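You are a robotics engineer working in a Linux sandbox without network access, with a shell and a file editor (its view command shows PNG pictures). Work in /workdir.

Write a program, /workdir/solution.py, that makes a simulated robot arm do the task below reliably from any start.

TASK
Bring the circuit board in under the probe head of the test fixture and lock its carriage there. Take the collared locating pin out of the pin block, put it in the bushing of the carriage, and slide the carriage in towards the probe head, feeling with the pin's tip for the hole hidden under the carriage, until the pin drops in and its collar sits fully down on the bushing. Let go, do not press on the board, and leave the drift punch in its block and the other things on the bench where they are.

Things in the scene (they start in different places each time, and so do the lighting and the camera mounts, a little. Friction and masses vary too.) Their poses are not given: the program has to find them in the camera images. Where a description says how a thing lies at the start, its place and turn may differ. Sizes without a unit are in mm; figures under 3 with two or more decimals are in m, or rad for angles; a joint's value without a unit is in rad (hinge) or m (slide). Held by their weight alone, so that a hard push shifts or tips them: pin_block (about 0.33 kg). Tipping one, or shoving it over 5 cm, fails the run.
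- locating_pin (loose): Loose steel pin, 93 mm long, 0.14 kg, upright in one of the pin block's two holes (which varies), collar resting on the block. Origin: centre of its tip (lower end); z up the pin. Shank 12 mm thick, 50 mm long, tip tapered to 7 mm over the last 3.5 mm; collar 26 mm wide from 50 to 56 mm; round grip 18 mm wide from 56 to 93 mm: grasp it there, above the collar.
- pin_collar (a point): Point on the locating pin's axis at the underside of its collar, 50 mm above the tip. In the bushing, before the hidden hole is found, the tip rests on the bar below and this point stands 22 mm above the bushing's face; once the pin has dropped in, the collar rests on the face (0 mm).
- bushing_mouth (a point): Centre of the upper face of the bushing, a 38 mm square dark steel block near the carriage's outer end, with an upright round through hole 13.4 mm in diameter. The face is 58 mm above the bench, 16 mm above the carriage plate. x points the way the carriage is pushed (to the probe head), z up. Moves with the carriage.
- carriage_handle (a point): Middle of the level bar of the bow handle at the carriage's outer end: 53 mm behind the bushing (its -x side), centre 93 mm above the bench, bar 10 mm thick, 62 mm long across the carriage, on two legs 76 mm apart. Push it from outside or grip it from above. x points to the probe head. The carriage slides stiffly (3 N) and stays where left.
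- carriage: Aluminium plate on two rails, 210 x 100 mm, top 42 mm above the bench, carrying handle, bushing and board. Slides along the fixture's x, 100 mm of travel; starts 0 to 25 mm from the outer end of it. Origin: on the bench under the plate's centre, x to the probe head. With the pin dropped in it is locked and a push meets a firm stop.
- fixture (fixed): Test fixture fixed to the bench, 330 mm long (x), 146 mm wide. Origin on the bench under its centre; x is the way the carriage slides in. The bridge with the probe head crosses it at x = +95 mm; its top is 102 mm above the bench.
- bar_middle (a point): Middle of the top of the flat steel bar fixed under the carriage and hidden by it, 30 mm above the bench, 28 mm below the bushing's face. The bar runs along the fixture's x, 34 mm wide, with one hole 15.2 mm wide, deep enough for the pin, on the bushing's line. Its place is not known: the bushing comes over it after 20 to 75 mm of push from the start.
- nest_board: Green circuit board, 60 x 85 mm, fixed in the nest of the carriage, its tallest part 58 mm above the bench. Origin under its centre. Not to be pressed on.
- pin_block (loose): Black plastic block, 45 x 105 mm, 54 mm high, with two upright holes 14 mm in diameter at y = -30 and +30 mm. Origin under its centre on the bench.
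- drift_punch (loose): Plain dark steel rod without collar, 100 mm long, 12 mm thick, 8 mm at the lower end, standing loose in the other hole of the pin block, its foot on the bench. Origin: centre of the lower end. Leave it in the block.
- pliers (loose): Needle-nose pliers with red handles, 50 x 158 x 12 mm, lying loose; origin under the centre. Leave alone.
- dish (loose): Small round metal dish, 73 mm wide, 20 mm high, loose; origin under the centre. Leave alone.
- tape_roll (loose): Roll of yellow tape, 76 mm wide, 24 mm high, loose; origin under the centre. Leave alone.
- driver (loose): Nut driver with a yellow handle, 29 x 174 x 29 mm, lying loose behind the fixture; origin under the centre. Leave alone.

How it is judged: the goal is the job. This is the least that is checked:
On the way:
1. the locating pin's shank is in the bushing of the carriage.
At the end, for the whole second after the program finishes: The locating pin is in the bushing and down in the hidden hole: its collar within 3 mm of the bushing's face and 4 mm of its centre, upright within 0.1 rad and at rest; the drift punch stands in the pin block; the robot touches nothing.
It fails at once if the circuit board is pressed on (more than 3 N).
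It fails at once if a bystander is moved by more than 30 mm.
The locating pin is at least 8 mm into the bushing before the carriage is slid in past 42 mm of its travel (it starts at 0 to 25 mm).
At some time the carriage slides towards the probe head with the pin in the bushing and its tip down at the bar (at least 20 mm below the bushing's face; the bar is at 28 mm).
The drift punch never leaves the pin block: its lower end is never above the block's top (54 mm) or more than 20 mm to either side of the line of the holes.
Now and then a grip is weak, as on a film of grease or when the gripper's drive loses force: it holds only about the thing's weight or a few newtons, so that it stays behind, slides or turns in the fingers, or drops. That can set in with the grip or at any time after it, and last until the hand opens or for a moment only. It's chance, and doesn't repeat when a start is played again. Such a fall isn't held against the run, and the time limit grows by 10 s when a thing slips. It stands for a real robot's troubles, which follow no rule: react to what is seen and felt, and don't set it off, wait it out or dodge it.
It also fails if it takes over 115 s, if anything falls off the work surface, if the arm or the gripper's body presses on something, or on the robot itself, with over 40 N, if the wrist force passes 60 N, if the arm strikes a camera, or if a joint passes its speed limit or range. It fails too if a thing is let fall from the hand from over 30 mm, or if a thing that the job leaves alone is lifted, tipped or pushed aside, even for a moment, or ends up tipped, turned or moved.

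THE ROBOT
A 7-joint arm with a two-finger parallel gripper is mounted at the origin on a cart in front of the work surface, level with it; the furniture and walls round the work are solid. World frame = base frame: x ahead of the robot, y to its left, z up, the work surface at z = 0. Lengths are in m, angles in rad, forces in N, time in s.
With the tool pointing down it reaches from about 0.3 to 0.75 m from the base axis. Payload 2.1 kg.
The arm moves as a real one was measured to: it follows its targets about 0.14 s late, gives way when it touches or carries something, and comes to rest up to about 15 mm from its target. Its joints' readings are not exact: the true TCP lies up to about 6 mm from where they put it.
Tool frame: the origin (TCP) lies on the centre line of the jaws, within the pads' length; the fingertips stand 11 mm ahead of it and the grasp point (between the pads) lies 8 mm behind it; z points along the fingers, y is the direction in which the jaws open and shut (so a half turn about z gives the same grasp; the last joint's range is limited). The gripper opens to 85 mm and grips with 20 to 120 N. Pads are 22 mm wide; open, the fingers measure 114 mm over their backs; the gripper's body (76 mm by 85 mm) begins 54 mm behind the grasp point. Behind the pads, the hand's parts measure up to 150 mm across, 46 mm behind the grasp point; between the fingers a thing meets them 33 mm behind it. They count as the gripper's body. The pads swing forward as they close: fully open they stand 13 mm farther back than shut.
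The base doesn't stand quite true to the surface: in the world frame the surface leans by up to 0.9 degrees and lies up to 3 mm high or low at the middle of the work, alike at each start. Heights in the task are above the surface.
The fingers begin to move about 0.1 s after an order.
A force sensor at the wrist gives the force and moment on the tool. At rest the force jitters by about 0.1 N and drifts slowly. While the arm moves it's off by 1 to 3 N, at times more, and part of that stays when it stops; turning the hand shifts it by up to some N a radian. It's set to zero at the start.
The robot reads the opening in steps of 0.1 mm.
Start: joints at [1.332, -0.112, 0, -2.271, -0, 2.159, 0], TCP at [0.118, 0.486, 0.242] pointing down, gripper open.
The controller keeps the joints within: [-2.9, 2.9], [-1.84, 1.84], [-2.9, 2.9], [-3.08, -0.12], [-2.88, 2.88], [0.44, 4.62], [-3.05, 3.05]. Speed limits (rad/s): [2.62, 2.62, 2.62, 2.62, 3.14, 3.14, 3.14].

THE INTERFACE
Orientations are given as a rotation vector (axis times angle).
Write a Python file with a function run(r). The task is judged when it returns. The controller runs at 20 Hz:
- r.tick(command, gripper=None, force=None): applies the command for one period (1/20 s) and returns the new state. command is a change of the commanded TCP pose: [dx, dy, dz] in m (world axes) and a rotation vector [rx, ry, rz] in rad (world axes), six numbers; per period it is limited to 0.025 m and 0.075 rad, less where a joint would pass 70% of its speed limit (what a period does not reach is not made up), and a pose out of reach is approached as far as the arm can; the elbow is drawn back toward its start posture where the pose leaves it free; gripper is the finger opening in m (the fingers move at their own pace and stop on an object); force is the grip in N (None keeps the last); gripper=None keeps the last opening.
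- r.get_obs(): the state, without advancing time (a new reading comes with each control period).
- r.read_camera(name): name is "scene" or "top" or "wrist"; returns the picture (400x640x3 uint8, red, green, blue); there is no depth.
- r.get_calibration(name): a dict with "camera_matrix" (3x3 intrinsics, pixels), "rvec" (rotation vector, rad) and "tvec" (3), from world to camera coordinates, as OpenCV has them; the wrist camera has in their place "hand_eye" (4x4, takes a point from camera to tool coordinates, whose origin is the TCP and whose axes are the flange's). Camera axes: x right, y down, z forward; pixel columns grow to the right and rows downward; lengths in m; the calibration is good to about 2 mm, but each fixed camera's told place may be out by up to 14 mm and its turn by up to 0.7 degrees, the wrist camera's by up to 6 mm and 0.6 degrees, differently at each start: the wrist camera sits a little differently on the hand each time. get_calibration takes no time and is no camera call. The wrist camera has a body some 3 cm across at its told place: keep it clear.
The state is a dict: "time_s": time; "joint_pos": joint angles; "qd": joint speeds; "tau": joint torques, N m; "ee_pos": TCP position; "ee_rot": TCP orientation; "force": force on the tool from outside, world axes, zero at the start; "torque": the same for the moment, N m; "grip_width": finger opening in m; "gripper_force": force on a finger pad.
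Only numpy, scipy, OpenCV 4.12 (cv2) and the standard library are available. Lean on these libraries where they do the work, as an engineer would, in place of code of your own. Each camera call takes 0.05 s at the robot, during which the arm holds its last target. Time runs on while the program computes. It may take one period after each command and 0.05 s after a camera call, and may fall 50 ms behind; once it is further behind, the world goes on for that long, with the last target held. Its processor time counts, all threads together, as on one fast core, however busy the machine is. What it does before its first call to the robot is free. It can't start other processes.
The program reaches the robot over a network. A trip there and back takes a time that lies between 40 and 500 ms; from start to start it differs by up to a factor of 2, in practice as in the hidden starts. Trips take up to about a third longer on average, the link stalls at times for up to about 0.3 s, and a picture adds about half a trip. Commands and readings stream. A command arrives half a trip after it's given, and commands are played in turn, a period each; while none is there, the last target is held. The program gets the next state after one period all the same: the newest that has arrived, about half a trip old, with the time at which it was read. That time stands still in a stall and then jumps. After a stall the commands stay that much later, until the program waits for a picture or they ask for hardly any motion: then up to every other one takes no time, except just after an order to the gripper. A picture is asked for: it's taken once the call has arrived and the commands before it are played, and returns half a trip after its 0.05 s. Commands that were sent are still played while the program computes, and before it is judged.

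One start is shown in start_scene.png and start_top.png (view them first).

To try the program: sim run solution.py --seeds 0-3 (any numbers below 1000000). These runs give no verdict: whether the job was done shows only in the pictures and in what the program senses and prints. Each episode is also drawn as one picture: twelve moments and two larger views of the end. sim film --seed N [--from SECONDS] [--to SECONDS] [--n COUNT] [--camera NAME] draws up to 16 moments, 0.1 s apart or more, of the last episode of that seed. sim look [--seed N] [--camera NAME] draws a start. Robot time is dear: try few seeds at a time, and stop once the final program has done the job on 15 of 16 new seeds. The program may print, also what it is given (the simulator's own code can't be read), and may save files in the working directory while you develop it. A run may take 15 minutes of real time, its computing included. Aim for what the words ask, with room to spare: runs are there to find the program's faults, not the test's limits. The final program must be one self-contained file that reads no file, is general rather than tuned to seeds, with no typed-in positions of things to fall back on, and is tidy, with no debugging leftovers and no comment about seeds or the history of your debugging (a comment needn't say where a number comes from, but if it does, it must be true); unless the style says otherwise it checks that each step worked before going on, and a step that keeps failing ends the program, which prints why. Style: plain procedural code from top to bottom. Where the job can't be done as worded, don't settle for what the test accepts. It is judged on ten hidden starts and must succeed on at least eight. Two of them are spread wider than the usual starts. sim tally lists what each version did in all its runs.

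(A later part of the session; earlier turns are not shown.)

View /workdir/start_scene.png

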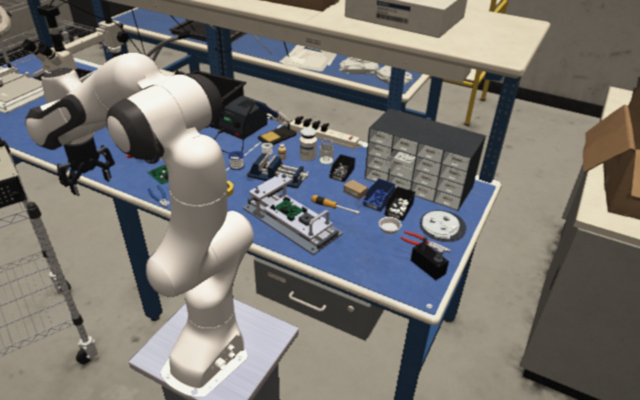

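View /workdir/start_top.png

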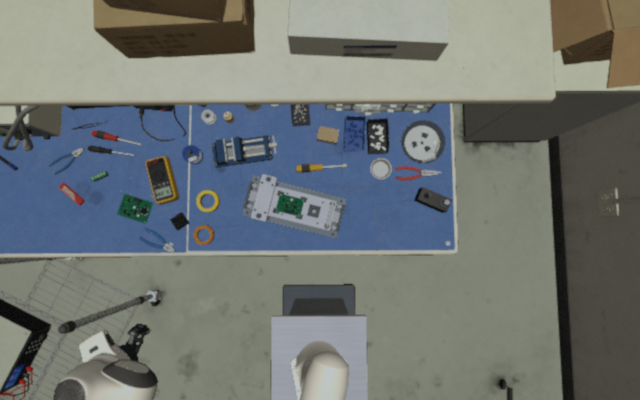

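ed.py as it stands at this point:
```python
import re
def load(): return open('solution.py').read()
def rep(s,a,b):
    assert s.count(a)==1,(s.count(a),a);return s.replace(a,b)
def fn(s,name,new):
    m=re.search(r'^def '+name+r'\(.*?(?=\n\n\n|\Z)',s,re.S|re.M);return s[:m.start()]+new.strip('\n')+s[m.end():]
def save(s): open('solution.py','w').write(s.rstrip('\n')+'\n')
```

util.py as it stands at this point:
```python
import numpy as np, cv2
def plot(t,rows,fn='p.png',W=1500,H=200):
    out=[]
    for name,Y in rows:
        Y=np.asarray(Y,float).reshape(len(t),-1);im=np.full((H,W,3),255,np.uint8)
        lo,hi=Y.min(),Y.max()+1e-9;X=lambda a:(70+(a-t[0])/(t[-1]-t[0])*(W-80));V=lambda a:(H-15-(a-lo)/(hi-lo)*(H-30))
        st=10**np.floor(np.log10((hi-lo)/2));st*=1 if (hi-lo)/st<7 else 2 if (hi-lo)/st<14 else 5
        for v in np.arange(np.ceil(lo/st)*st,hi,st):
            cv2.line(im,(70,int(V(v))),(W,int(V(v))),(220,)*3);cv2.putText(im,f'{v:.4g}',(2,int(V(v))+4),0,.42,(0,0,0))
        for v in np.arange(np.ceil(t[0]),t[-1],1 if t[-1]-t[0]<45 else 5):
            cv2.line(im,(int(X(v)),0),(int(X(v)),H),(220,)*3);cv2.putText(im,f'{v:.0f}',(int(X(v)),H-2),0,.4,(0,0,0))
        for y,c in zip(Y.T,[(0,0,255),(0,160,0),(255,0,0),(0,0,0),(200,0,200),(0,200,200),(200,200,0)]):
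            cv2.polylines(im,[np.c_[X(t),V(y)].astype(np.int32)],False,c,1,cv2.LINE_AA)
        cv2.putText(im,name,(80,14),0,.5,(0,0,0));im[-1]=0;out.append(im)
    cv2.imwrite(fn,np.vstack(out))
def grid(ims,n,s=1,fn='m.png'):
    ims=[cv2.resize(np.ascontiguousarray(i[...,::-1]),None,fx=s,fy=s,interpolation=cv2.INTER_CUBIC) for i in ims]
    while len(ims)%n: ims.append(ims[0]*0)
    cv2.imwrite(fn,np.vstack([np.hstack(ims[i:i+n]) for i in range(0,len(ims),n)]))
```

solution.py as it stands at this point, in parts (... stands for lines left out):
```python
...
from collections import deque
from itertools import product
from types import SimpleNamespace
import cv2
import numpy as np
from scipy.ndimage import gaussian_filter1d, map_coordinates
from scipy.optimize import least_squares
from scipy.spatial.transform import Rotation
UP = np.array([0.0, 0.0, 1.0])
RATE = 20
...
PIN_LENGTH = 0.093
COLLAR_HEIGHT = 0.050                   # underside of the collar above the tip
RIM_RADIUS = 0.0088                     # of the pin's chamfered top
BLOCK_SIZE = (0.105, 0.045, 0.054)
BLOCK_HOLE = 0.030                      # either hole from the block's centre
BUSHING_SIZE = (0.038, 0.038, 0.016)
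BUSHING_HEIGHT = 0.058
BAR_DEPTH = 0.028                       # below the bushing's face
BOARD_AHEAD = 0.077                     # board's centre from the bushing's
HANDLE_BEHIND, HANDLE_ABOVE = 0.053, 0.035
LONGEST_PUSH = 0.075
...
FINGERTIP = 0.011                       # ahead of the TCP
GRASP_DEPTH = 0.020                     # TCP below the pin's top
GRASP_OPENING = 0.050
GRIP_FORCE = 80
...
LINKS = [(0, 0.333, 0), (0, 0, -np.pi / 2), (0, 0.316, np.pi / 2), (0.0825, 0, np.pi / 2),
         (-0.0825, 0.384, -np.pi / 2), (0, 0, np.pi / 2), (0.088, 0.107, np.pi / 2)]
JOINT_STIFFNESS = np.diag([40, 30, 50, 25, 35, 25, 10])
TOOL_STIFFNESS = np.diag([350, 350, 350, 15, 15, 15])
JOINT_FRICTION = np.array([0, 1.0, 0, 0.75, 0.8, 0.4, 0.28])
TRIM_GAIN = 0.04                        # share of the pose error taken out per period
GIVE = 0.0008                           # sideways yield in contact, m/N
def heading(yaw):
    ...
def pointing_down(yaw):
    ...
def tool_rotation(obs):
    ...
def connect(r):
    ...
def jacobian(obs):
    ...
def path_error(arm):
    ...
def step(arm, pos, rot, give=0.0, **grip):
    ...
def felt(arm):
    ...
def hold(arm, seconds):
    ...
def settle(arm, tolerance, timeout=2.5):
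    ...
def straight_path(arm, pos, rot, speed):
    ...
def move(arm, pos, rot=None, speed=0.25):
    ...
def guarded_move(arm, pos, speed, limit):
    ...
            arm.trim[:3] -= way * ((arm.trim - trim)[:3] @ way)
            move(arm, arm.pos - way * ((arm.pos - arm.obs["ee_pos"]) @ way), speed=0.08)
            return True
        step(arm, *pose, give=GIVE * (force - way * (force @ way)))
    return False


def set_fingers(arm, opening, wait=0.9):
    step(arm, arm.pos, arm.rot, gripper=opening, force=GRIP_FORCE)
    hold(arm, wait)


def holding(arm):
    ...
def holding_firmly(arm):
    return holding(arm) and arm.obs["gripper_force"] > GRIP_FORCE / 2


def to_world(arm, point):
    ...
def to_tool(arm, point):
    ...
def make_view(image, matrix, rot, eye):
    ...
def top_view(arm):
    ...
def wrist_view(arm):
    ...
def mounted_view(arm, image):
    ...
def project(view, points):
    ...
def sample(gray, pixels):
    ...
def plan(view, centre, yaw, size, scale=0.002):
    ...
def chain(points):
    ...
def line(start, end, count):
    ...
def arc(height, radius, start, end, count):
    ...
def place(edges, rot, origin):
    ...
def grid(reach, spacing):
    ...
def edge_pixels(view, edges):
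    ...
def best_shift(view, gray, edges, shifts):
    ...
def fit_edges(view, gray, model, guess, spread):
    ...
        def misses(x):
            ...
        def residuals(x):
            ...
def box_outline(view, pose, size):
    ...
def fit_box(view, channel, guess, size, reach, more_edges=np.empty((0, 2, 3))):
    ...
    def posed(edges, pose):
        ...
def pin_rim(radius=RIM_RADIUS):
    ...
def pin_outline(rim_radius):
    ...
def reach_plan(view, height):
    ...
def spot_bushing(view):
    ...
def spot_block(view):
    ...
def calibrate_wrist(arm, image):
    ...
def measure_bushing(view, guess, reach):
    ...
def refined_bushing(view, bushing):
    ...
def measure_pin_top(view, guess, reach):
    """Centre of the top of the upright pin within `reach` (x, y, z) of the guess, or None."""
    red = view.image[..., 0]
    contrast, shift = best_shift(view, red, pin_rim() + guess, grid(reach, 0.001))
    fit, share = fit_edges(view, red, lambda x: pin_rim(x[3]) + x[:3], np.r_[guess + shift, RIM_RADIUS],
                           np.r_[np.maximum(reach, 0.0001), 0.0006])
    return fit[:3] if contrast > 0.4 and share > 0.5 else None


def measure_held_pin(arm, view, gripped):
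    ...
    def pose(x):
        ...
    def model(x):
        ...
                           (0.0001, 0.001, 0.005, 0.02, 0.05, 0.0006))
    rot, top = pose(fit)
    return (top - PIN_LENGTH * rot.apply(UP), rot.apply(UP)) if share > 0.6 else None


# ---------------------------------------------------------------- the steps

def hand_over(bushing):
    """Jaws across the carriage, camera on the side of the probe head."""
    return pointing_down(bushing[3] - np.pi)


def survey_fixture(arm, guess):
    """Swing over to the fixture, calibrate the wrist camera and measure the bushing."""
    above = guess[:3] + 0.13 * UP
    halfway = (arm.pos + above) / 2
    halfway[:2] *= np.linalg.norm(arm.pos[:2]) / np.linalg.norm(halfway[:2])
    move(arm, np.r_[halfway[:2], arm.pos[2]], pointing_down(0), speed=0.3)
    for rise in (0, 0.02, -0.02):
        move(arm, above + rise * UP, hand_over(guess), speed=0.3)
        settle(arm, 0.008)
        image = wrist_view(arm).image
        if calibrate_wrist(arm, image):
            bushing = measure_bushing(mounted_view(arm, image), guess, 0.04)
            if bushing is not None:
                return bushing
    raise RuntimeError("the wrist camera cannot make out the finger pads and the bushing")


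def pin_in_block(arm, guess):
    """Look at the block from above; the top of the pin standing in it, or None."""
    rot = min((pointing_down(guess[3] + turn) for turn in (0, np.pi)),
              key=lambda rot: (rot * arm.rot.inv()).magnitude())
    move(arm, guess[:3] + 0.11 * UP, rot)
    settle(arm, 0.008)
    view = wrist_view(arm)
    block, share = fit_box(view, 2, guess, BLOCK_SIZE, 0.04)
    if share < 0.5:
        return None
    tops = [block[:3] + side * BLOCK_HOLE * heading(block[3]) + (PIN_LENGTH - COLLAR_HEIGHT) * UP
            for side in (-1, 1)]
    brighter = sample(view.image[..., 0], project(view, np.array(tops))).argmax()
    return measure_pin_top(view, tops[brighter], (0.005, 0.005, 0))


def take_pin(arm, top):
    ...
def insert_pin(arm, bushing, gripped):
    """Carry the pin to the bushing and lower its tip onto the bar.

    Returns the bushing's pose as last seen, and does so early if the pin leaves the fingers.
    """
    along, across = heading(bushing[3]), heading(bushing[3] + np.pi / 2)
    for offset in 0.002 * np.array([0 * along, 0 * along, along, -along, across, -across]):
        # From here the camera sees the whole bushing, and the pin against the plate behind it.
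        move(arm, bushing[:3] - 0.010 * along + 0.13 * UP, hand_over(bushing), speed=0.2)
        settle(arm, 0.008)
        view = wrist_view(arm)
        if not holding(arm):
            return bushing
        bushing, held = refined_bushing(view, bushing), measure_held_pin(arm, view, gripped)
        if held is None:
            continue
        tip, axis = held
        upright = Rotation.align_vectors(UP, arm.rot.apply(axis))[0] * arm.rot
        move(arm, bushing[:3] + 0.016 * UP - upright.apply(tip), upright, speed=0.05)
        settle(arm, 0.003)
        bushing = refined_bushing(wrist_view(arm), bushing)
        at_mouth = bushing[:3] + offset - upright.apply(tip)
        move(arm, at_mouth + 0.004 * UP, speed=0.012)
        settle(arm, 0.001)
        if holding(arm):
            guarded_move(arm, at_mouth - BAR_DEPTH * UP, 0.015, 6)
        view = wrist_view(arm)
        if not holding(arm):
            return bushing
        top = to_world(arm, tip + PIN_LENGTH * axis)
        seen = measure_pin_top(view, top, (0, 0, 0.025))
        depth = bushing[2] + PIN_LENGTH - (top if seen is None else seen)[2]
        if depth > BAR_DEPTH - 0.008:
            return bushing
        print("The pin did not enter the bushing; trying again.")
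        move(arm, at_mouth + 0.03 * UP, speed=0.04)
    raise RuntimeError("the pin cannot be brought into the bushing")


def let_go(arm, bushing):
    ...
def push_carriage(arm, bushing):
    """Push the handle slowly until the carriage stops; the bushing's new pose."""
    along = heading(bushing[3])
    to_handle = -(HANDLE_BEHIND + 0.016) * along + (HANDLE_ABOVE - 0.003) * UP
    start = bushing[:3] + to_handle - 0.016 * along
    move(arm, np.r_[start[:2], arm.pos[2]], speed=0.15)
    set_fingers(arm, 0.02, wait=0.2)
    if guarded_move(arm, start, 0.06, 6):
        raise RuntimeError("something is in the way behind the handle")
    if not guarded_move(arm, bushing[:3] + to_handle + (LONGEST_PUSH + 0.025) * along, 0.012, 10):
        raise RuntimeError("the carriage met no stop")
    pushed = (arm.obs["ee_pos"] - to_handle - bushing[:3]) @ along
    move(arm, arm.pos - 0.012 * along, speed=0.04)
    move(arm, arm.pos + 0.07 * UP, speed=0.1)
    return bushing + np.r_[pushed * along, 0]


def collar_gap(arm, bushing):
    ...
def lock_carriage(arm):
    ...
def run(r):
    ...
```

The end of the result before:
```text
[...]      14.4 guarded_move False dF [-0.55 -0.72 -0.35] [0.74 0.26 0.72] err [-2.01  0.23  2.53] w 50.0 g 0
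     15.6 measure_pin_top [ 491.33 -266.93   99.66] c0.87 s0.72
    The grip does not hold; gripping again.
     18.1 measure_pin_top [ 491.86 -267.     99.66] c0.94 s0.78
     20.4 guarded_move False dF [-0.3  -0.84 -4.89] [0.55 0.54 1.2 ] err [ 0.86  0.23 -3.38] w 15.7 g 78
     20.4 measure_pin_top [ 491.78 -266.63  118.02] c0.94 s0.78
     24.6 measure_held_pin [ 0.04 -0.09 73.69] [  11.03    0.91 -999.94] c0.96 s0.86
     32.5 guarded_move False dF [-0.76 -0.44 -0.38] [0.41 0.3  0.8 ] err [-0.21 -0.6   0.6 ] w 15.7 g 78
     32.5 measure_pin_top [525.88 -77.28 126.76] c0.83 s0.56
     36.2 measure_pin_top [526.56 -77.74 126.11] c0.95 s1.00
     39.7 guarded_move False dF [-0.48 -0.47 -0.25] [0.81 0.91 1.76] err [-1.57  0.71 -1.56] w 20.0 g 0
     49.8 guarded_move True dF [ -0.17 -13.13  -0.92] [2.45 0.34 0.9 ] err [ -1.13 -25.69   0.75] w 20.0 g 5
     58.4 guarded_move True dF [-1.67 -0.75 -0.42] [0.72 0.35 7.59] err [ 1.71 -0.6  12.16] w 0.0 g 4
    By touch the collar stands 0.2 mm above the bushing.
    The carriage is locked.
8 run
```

```bash
cd /workdir; cat > t12.py <<'E'
import pickle,glob,numpy as np,itertools,os,sys
for f in sorted(glob.glob('d/r_*'),key=os.path.getmtime)[-int(sys.argv[1]):]:
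    L,P=pickle.load(open(f,'rb'));s=''
    for k,g in itertools.groupby(L,lambda l:.012<l['grip_width']<.0185):
        g=list(g)
        if k and len(g)>3:
            G=[l['gripper_force'] for l in g];F=[l['force'][2] for l in g];s+=f" | t{g[0]['time_s']:.1f} n{len(g)} g{min(G[:-1]):.0f}-{max(G):.0f} Fz {min(F):.1f} {max(F):.1f}"
    print(f,s)
E
python3 t12.py 20; python3 -c "
import cv2,numpy as np,re
f=re.findall(r'picture: (\S+)',open('o.txt').read());I=[cv2.resize(cv2.imread(x)[675:],None,fx=.75,fy=.75,interpolation=cv2.INTER_AREA) for x in f]
cv2.imwrite('m2.png',np.vstack([np.hstack(I[i:i+2]) for i in range(0,8,2)]))"
```

View /workdir/m2.png

```text
d/r_2a6e6.pkl  | t19.7 n51 g78-78 Fz -2.0 2.1 | t34.6 n59 g1-78 Fz -1.0 8.4 | t49.8 n52 g78-78 Fz -1.9 1.9 | t65.4 n325 g33-78 Fz -2.5 2.9
d/r_38efc.pkl  | t17.2 n255 g78-78 Fz -3.4 0.6
d/r_a7e84.pkl  | t18.5 n291 g78-78 Fz -2.9 1.7
d/r_a7a53.pkl  | t18.6 n319 g78-79 Fz -2.9 1.2
d/r_3a607.pkl  | t17.4 n7 g15-15 Fz -0.4 -0.1 | t19.6 n6 g8-8 Fz -0.3 -0.1 | t21.8 n222 g78-78 Fz -3.9 1.7
d/r_70849.pkl  | t17.5 n257 g78-78 Fz -3.3 -0.1
d/r_1f394.pkl  | t18.6 n269 g78-78 Fz -2.5 -0.5
d/r_c6fcc.pkl  | t17.2 n272 g78-78 Fz -3.4 1.8
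d/r_6fdd2.pkl  | t17.0 n6 g31-31 Fz 0.7 0.8 | t18.8 n251 g1-79 Fz -2.8 5.2
d/r_0521f.pkl  | t17.1 n252 g78-78 Fz -3.4 2.3
d/r_0b393.pkl  | t16.5 n244 g78-78 Fz -3.1 -0.4
d/r_c31dd.pkl  | t17.9 n8 g7-7 Fz 0.1 0.3 | t20.2 n282 g78-78 Fz -3.0 1.4
d/r_4e7f0.pkl  | t16.3 n8 g4-4 Fz 0.1 0.4 | t18.7 n250 g78-79 Fz -2.8 4.3
```

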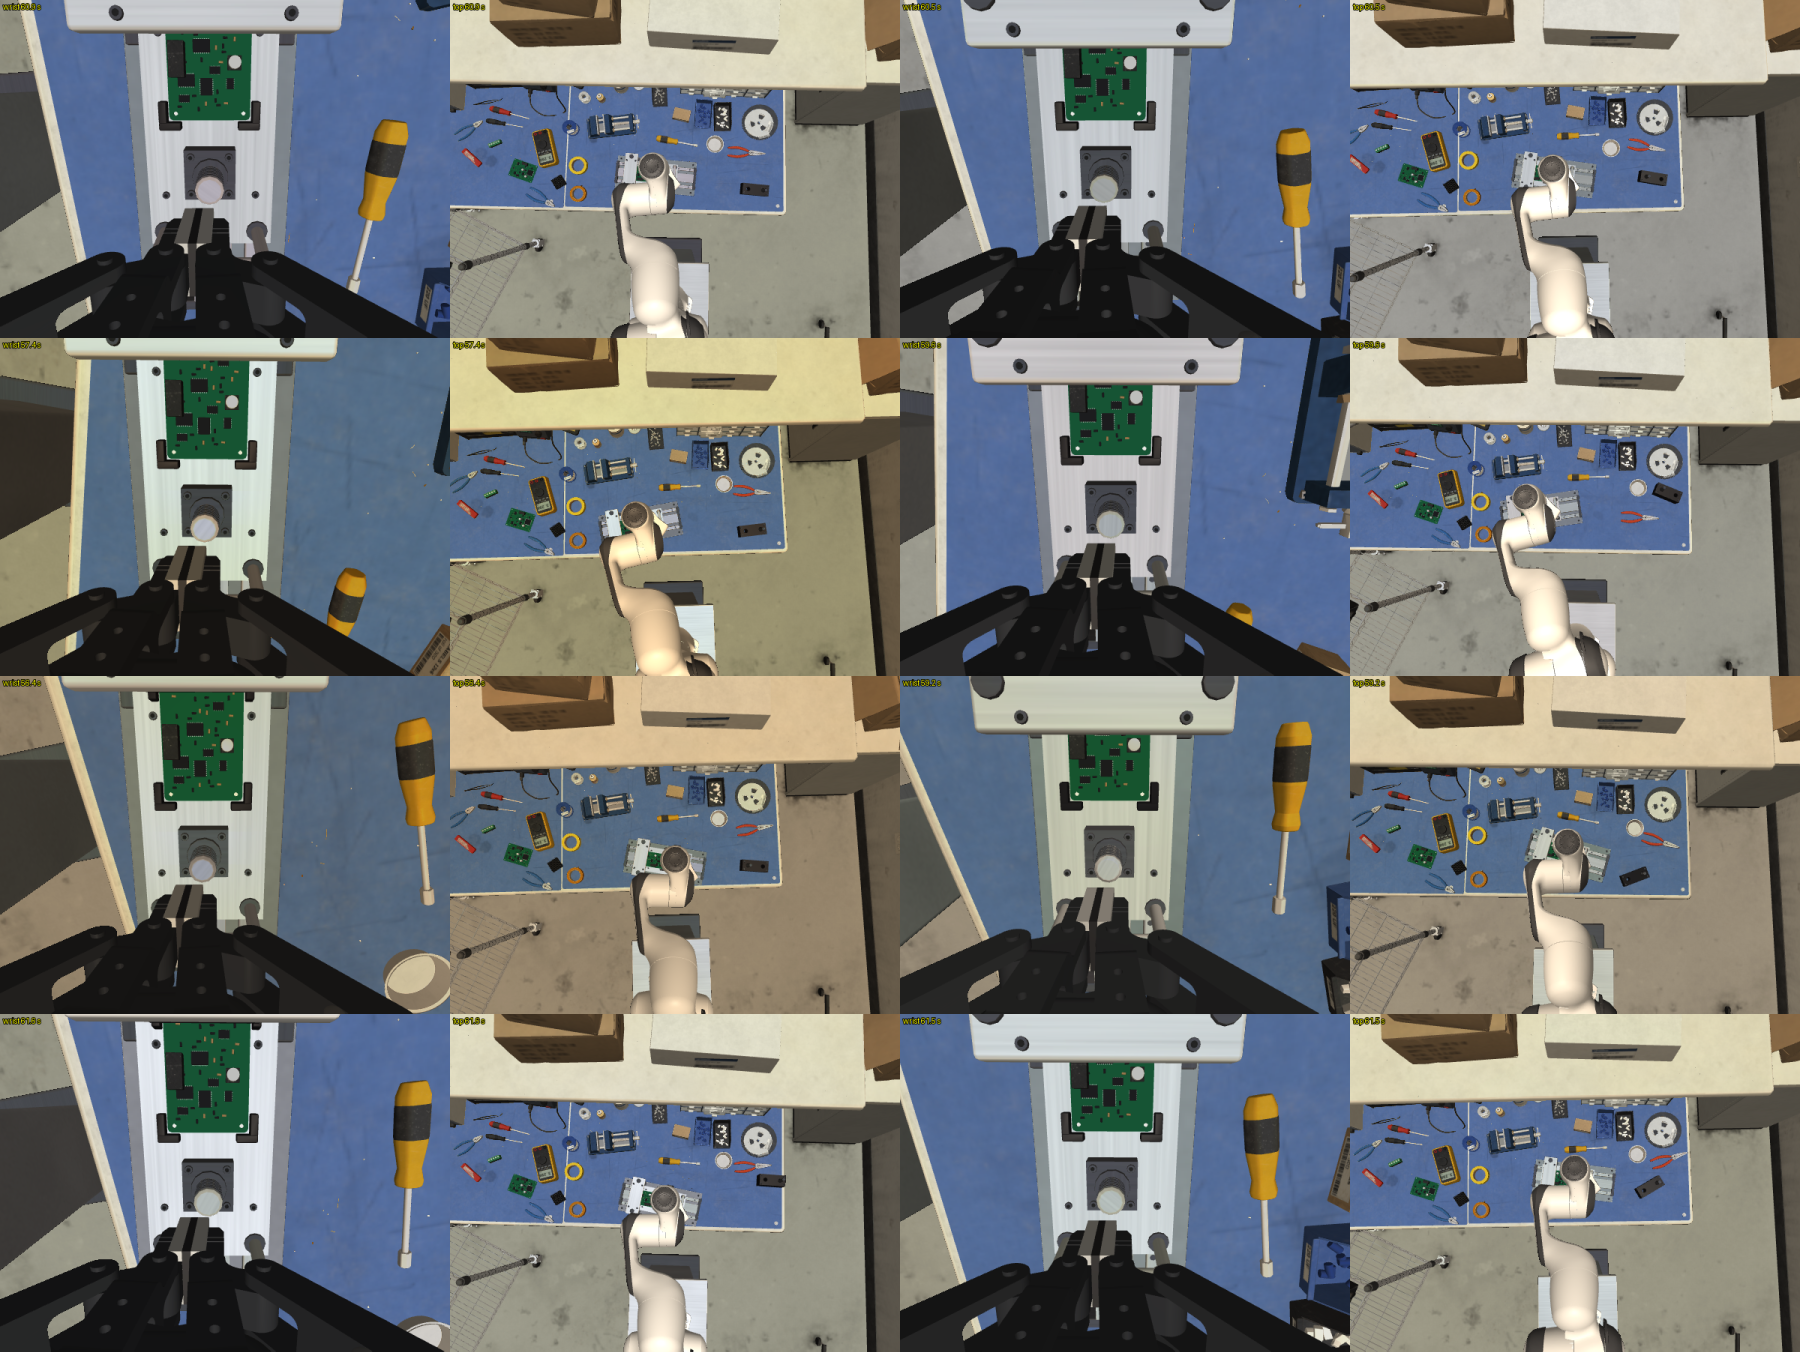

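```bash
cd /workdir; python3 - <<'E'
from ed import *
s=load()
s=rep(s,"> GRIP_FORCE / 2","> 0.75 * GRIP_FORCE")
s=rep(s,"contrast > 0.4 and share > 0.5","contrast > 0.35 and share > 0.35")
s=rep(s,"LONGEST_PUSH + 0.025","LONGEST_PUSH + 0.04")
s=rep(s,"- 0.010 * along + 0.13 * UP","- 0.007 * along + 0.14 * UP")
s=fn(s,'take_pin','''
def grip_and_test(arm, top):
    """Shut the fingers and lift the pin part way out of its hole.

    Returns its top in the tool frame; if the grip is weak or slips, sets it back and returns None.
    """
    grasp = arm.pos
    set_fingers(arm, 0, wait=0.5)
    seen = measure_pin_top(wrist_view(arm), top, NEARBY)
    if seen is None or not holding_firmly(arm):
        return None
    gripped = to_tool(arm, seen)
    hold(arm, 0.2)
    guarded_move(arm, grasp + 0.022 * UP, 0.03, 12)
    view = wrist_view(arm)
    seen = measure_pin_top(view, to_world(arm, gripped), NEARBY)
    if seen is not None and holding_firmly(arm) and abs(to_tool(arm, seen) - gripped)[0] < 0.001:
        return gripped
    guarded_move(arm, grasp, 0.03, 5)
    return None


def take_pin(arm, top):
    """Draw the pin out of the block; its top in the tool frame, or None if it stays behind."""
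    set_fingers(arm, GRASP_OPENING, wait=0)
    move(arm, top + 0.022 * UP, speed=0.08)
    settle(arm, 0.003)
    top = measure_pin_top(wrist_view(arm), top, NEARBY)
    if top is None:
        return None
    grasp = top - GRASP_DEPTH * UP
    if not guarded_move(arm, grasp, 0.04, 5):
        for _ in range(5):
            settle(arm, 0.0015)
            gripped = grip_and_test(arm, top)
            if gripped is not None:
                move(arm, grasp + 0.12 * UP, speed=0.07)
                return gripped if holding(arm) else None
            print(f"The grip is not sound ({arm.obs['gripper_force']:.0f} N); gripping again.")
            set_fingers(arm, GRASP_OPENING, wait=0.6)
            move(arm, grasp, speed=0.04)
    move(arm, top + 0.04 * UP, speed=0.08)
    return None
''')
s=rep(s,"tops[brighter], (0.005, 0.005, 0))","tops[brighter], NEARBY)")
s=rep(s,"RATE = 20\n","RATE = 20\nNEARBY = (0.005, 0.005, 0)              # search range for a thing of known height\n")
s=rep(s,"def set_fingers(arm, opening, wait=0.9)","def set_fingers(arm, opening, wait)")
s=rep(s,"""def hand_over(bushing):""","def working_rotation(bushing):").replace("hand_over(","working_rotation(")
save(s)
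E
cat > inj1.py <<'E'
# first aim 6 mm off; touch the pin while it is still on the bar
_n={'aim':0}
_mh=measure_held_pin
def measure_held_pin(*a):
    v=_mh(*a);_n['aim']+=1
    return (v[0]+[0,.006,0],v[1]) if _n['aim']==1 else v
_lg=let_go
def let_go(arm,b):
    v=_lg(arm,b);print('gap on bar',collar_gap(arm,b));return v
E
cat > inj2.py <<'E'
# first lift: pin left behind. second: lost at 28 mm, not noticed until the fixture.
_n={'k':0,'blind':False}
_mv2=move;_gm=guarded_move;_tp=take_pin
def guarded_move(arm,p,v,lim):
    if lim==12 and _n['k']==0:
        _n['k']=1;set_fingers(arm,.022,.3);x=_gm(arm,p,v,lim);set_fingers(arm,0,.3);return x
    return _gm(arm,p,v,lim)
def move(arm,p,rot=None,speed=.25):
    if speed==.07 and _n['k']==1:
        _n['k']=2;set_fingers(arm,.024,.3);_mv2(arm,p,rot,speed);set_fingers(arm,0,0);return
    _mv2(arm,p,rot,speed)
def take_pin(arm,top):
    v=_tp(arm,top)
    if _n['k']==2: _n['k']=3;return np.array([0,0,-.02])
    return v
E
cat solution.py devtail.py inj1.py > dev_inj1.py; cat solution.py devtail.py inj2.py > dev_inj2.py; sim run dev_inj1.py --seeds 14; sim run dev_inj2.py --seeds 15
for s in $(seq 100 147); do f=$(sim look --seed $s --camera top | cut -d' ' -f2); cp $f d/t_$s.png; done
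cat > t13.py <<'E'
from solution import *;from util import grid as mont;import pickle,glob
cal,top,L,P=pickle.load(open('d/ex1.pkl','rb'));out=[]
for f in sorted(glob.glob('d/t_*')):
    im=cv2.imread(f)[...,::-1].copy()
    r=SimpleNamespace(get_obs=lambda:P[0][1],get_calibration=lambda n:cal[n],read_camera=lambda n:im);v=top_view(connect(r))
    for p,a in((spot_bushing(v),0),(spot_block(v),-.07)):
        u=project(v,np.array([p[:3]+a*heading(p[3]),p[:3]+.07*heading(p[3])])).round().astype(int);cv2.line(im,tuple(u[0]),tuple(u[1]),(255,0,255),1)
    cv2.putText(im,f[4:7],(202,135),0,.45,(255,255,0));out.append(im[120:265,200:480])
mont(out,6,1.15)
E
python3 t13.py
```

View /workdir/m.png

```text
seed 14: ran (76.99 s, 1.26 s of it while the program computed)
  peaks (forces smoothed over 0.04 s; joint_speed as a share of its limit): {'wrist_N': 14.22, 'joint_speed': 0.27}
  printed:
    tag 28936
      0.0 spot_block [ 616.   -198.     54.   2199.11] 
      0.0 spot_bushing [ 499.05   65.48   58.   1780.24] 
      6.7 calibrate_wrist True c0.84 s1.00
      6.7 measure_bushing [ 500.77   52.26   61.65 1779.32] c0.97 s1.00
      9.8 measure_pin_top [ 604.56 -186.28   98.48] c0.97 s1.00
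     12.4 measure_pin_top [ 604.77 -186.58   98.48] c0.97 s1.00
     14.9 guarded_move False dF [-0.43 -1.15 -0.39] [0.63 0.34 0.43] err [-0.92 -1.16 -1.37] w 50.0 g 0
     15.8 measure_pin_top [ 604.46 -187.32   98.48] c0.92 s0.78
     18.1 guarded_move False dF [-1.1  -0.62 -2.74] [0.11 0.3  0.04] err [ 1.1  -0.05 -2.6 ] w 15.8 g 78
     18.1 measure_pin_top [ 605.87 -186.71  118.91] c0.93 s0.75
     22.9 measure_bushing [ 500.82   52.22   61.67 1781.17] c0.98 s1.00
     22.9 measure_held_pin [-0.82  0.27 72.21] [  12.39   -0.69 -999.92] c0.89 s0.86
     26.1 measure_bushing [ 501.16   52.02   61.52 1781.93] c0.79 s0.89
     30.8 guarded_move True dF [-1.97 -0.32 -0.44] [ 0.33  0.32 10.82] err [ 3.35  0.11 27.02] w 15.8 g 80
     30.8 measure_pin_top None c0.23 s0.22
    The pin did not enter the bushing; trying again.
     33.7 measure_bushing [ 498.92   52.1    59.5  1780.96] c0.98 s1.00
     33.7 measure_held_pin [-0.83  0.28 72.19] [  12.65   -1.68 -999.92] c0.91 s0.88
     36.2 measure_bushing [ 500.96   51.8    61.58 1780.07] c0.71 s0.86
     43.3 guarded_move False dF [-0.29 -0.78 -0.61] [0.31 0.24 0.15] err [-0.14 -0.3   1.09] w 15.8 g 78
     43.3 measure_pin_top [500.67  51.46 126.91] c0.61 s0.75
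     47.1 measure_pin_top [501.51  51.6  126.58] c0.83 s1.00
     49.4 measure_bushing [ 501.5    51.88   61.05 1779.84] c0.88 s0.94
     52.9 guarded_move True dF [-1.01 -0.38 -0.43] [ 0.5   0.61 10.17] err [ 4.53  1.84 32.86] w -0.0 g 5
    gap on bar 0.02086101063729484
     57.0 guarded_move False dF [-0.93 -0.79 -0.35] [0.51 0.68 0.76] err [-0.66 -1.42 -1.14] w 20.0 g 0
     65.0 guarded_move True dF [ -0.73 -13.75  -0.36] [5.01 0.47 1.66] err [ 15.64 -64.59   1.15] w 20.0 g 5
     69.3 measure_bushing [ 491.15   98.83   62.13 1780.07] c0.85 s0.94
     73.9 guarded_move True dF [-1.66 -0.7  -0.27] [0.41 0.38 7.2 ] err [ 1.86 -0.29 12.27] w 0.0 g 3
    By touch the collar stands 0.3 mm above the bushing.
    The carriage is locked.
seed 14 drawn, picture: /workdir/pics/film_20_14.png
1 run
seed 15: ran (92.01 s, 1.23 s of it while the program computed)
  peaks (forces smoothed over 0.04 s; joint_speed as a share of its limit): {'wrist_N': 15.37, 'joint_speed': 0.26}
  printed:
    tag 3d554
      0.0 spot_block [ 442.   -338.     54.   1675.52] 
      0.0 spot_bushing [ 467.43   38.52   58.   1326.45] 
      7.6 calibrate_wrist True c0.82 s0.95
      7.6 measure_bushing [ 462.21   30.52   61.55 1318.45] c0.98 s1.00
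     11.4 measure_pin_top [ 442.19 -316.79   98.72] c0.96 s1.00
     15.0 measure_pin_top [ 442.54 -317.45   98.72] c0.98 s1.00
     17.6 guarded_move False dF [-1.11 -0.69 -0.42] [0.43 0.55 0.87] err [-2.93  0.5   0.38] w 50.0 g 0
     18.8 measure_pin_top [ 442.5  -317.47   98.72] c0.83 s0.72
     21.6 guarded_move False dF [-0.19 -0.92 -2.11] [0.91 0.07 0.11] err [ 2.53 -0.79 -1.76] w 22.0 g 0
     22.0 measure_pin_top None c0.13 s0.11
     24.4 guarded_move True dF [-1.3  -0.92 -0.2 ] [0.21 0.42 8.32] err [-0.03 -1.61 11.33] w 15.7 g 55
    The grip is not sound (55 N); gripping again.
     28.1 measure_pin_top [ 443.4  -316.91   98.72] c0.86 s0.75
     30.6 guarded_move False dF [-0.13 -0.33 -2.68] [0.83 0.58 0.13] err [ 0.65  0.35 -3.45] w 15.7 g 78
     30.6 measure_pin_top [ 442.92 -315.67  117.03] c0.87 s0.72
     40.3 measure_pin_top None c0.16 s0.11
     43.4 measure_pin_top [ 442.49 -316.34   99.01] c0.97 s1.00
     45.8 measure_pin_top [ 442.87 -315.84   99.01] c0.98 s1.00
     48.3 guarded_move False dF [-0.77 -0.63 -0.32] [0.72 0.37 1.43] err [-0.6   1.48 -0.57] w 50.0 g 0
     49.7 measure_pin_top [ 444.01 -316.53   99.01] c0.89 s0.72
     52.1 guarded_move False dF [-0.44 -0.35 -0.73] [0.55 0.45 0.32] err [ 0.87 -0.24 -2.39] w 15.7 g 78
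     52.1 measure_pin_top [ 443.33 -315.59  118.03] c0.83 s0.72
     57.5 measure_bushing [ 463.11   32.45   61.87 1324.62] c0.98 s1.00
     57.5 measure_held_pin [-0.42  0.62 73.57] [   1.11   -7.31 -999.97] c0.85 s0.83
     60.1 measure_bushing [ 462.47   31.17   61.84 1323.43] c0.78 s0.89
     65.6 guarded_move False dF [-0.7  -0.34 -0.4 ] [0.5  0.33 0.63] err [0.01 0.03 0.87] w 15.7 g 78
     65.6 measure_pin_top [462.4   31.09 127.26] c0.64 s0.53
     69.5 measure_pin_top [463.05  33.69 126.84] c0.95 s1.00
     73.3 guarded_move False dF [-0.85 -1.57 -0.62] [0.38 0.   0.25] err [-1.99 -3.71 -0.75] w 20.0 g 0
     80.2 guarded_move True dF [ -3.91 -14.64  -0.2 ] [0.07 0.38 2.36] err [-17.83 -73.16   0.99] w 20.0 g 8
     84.1 measure_bushing [ 472.23   67.79   62.05 1322.79] c0.89 s0.95
     88.8 guarded_move True dF [-2.17 -0.54 -0.23] [0.64 0.52 8.55] err [ 2.32  0.21 12.22] w 0.0 g 4
    By touch the collar stands 0.2 mm above the bushing.
    The carriage is locked.
seed 15 drawn, picture: /workdir/pics/film_21_15.png
1 run
```

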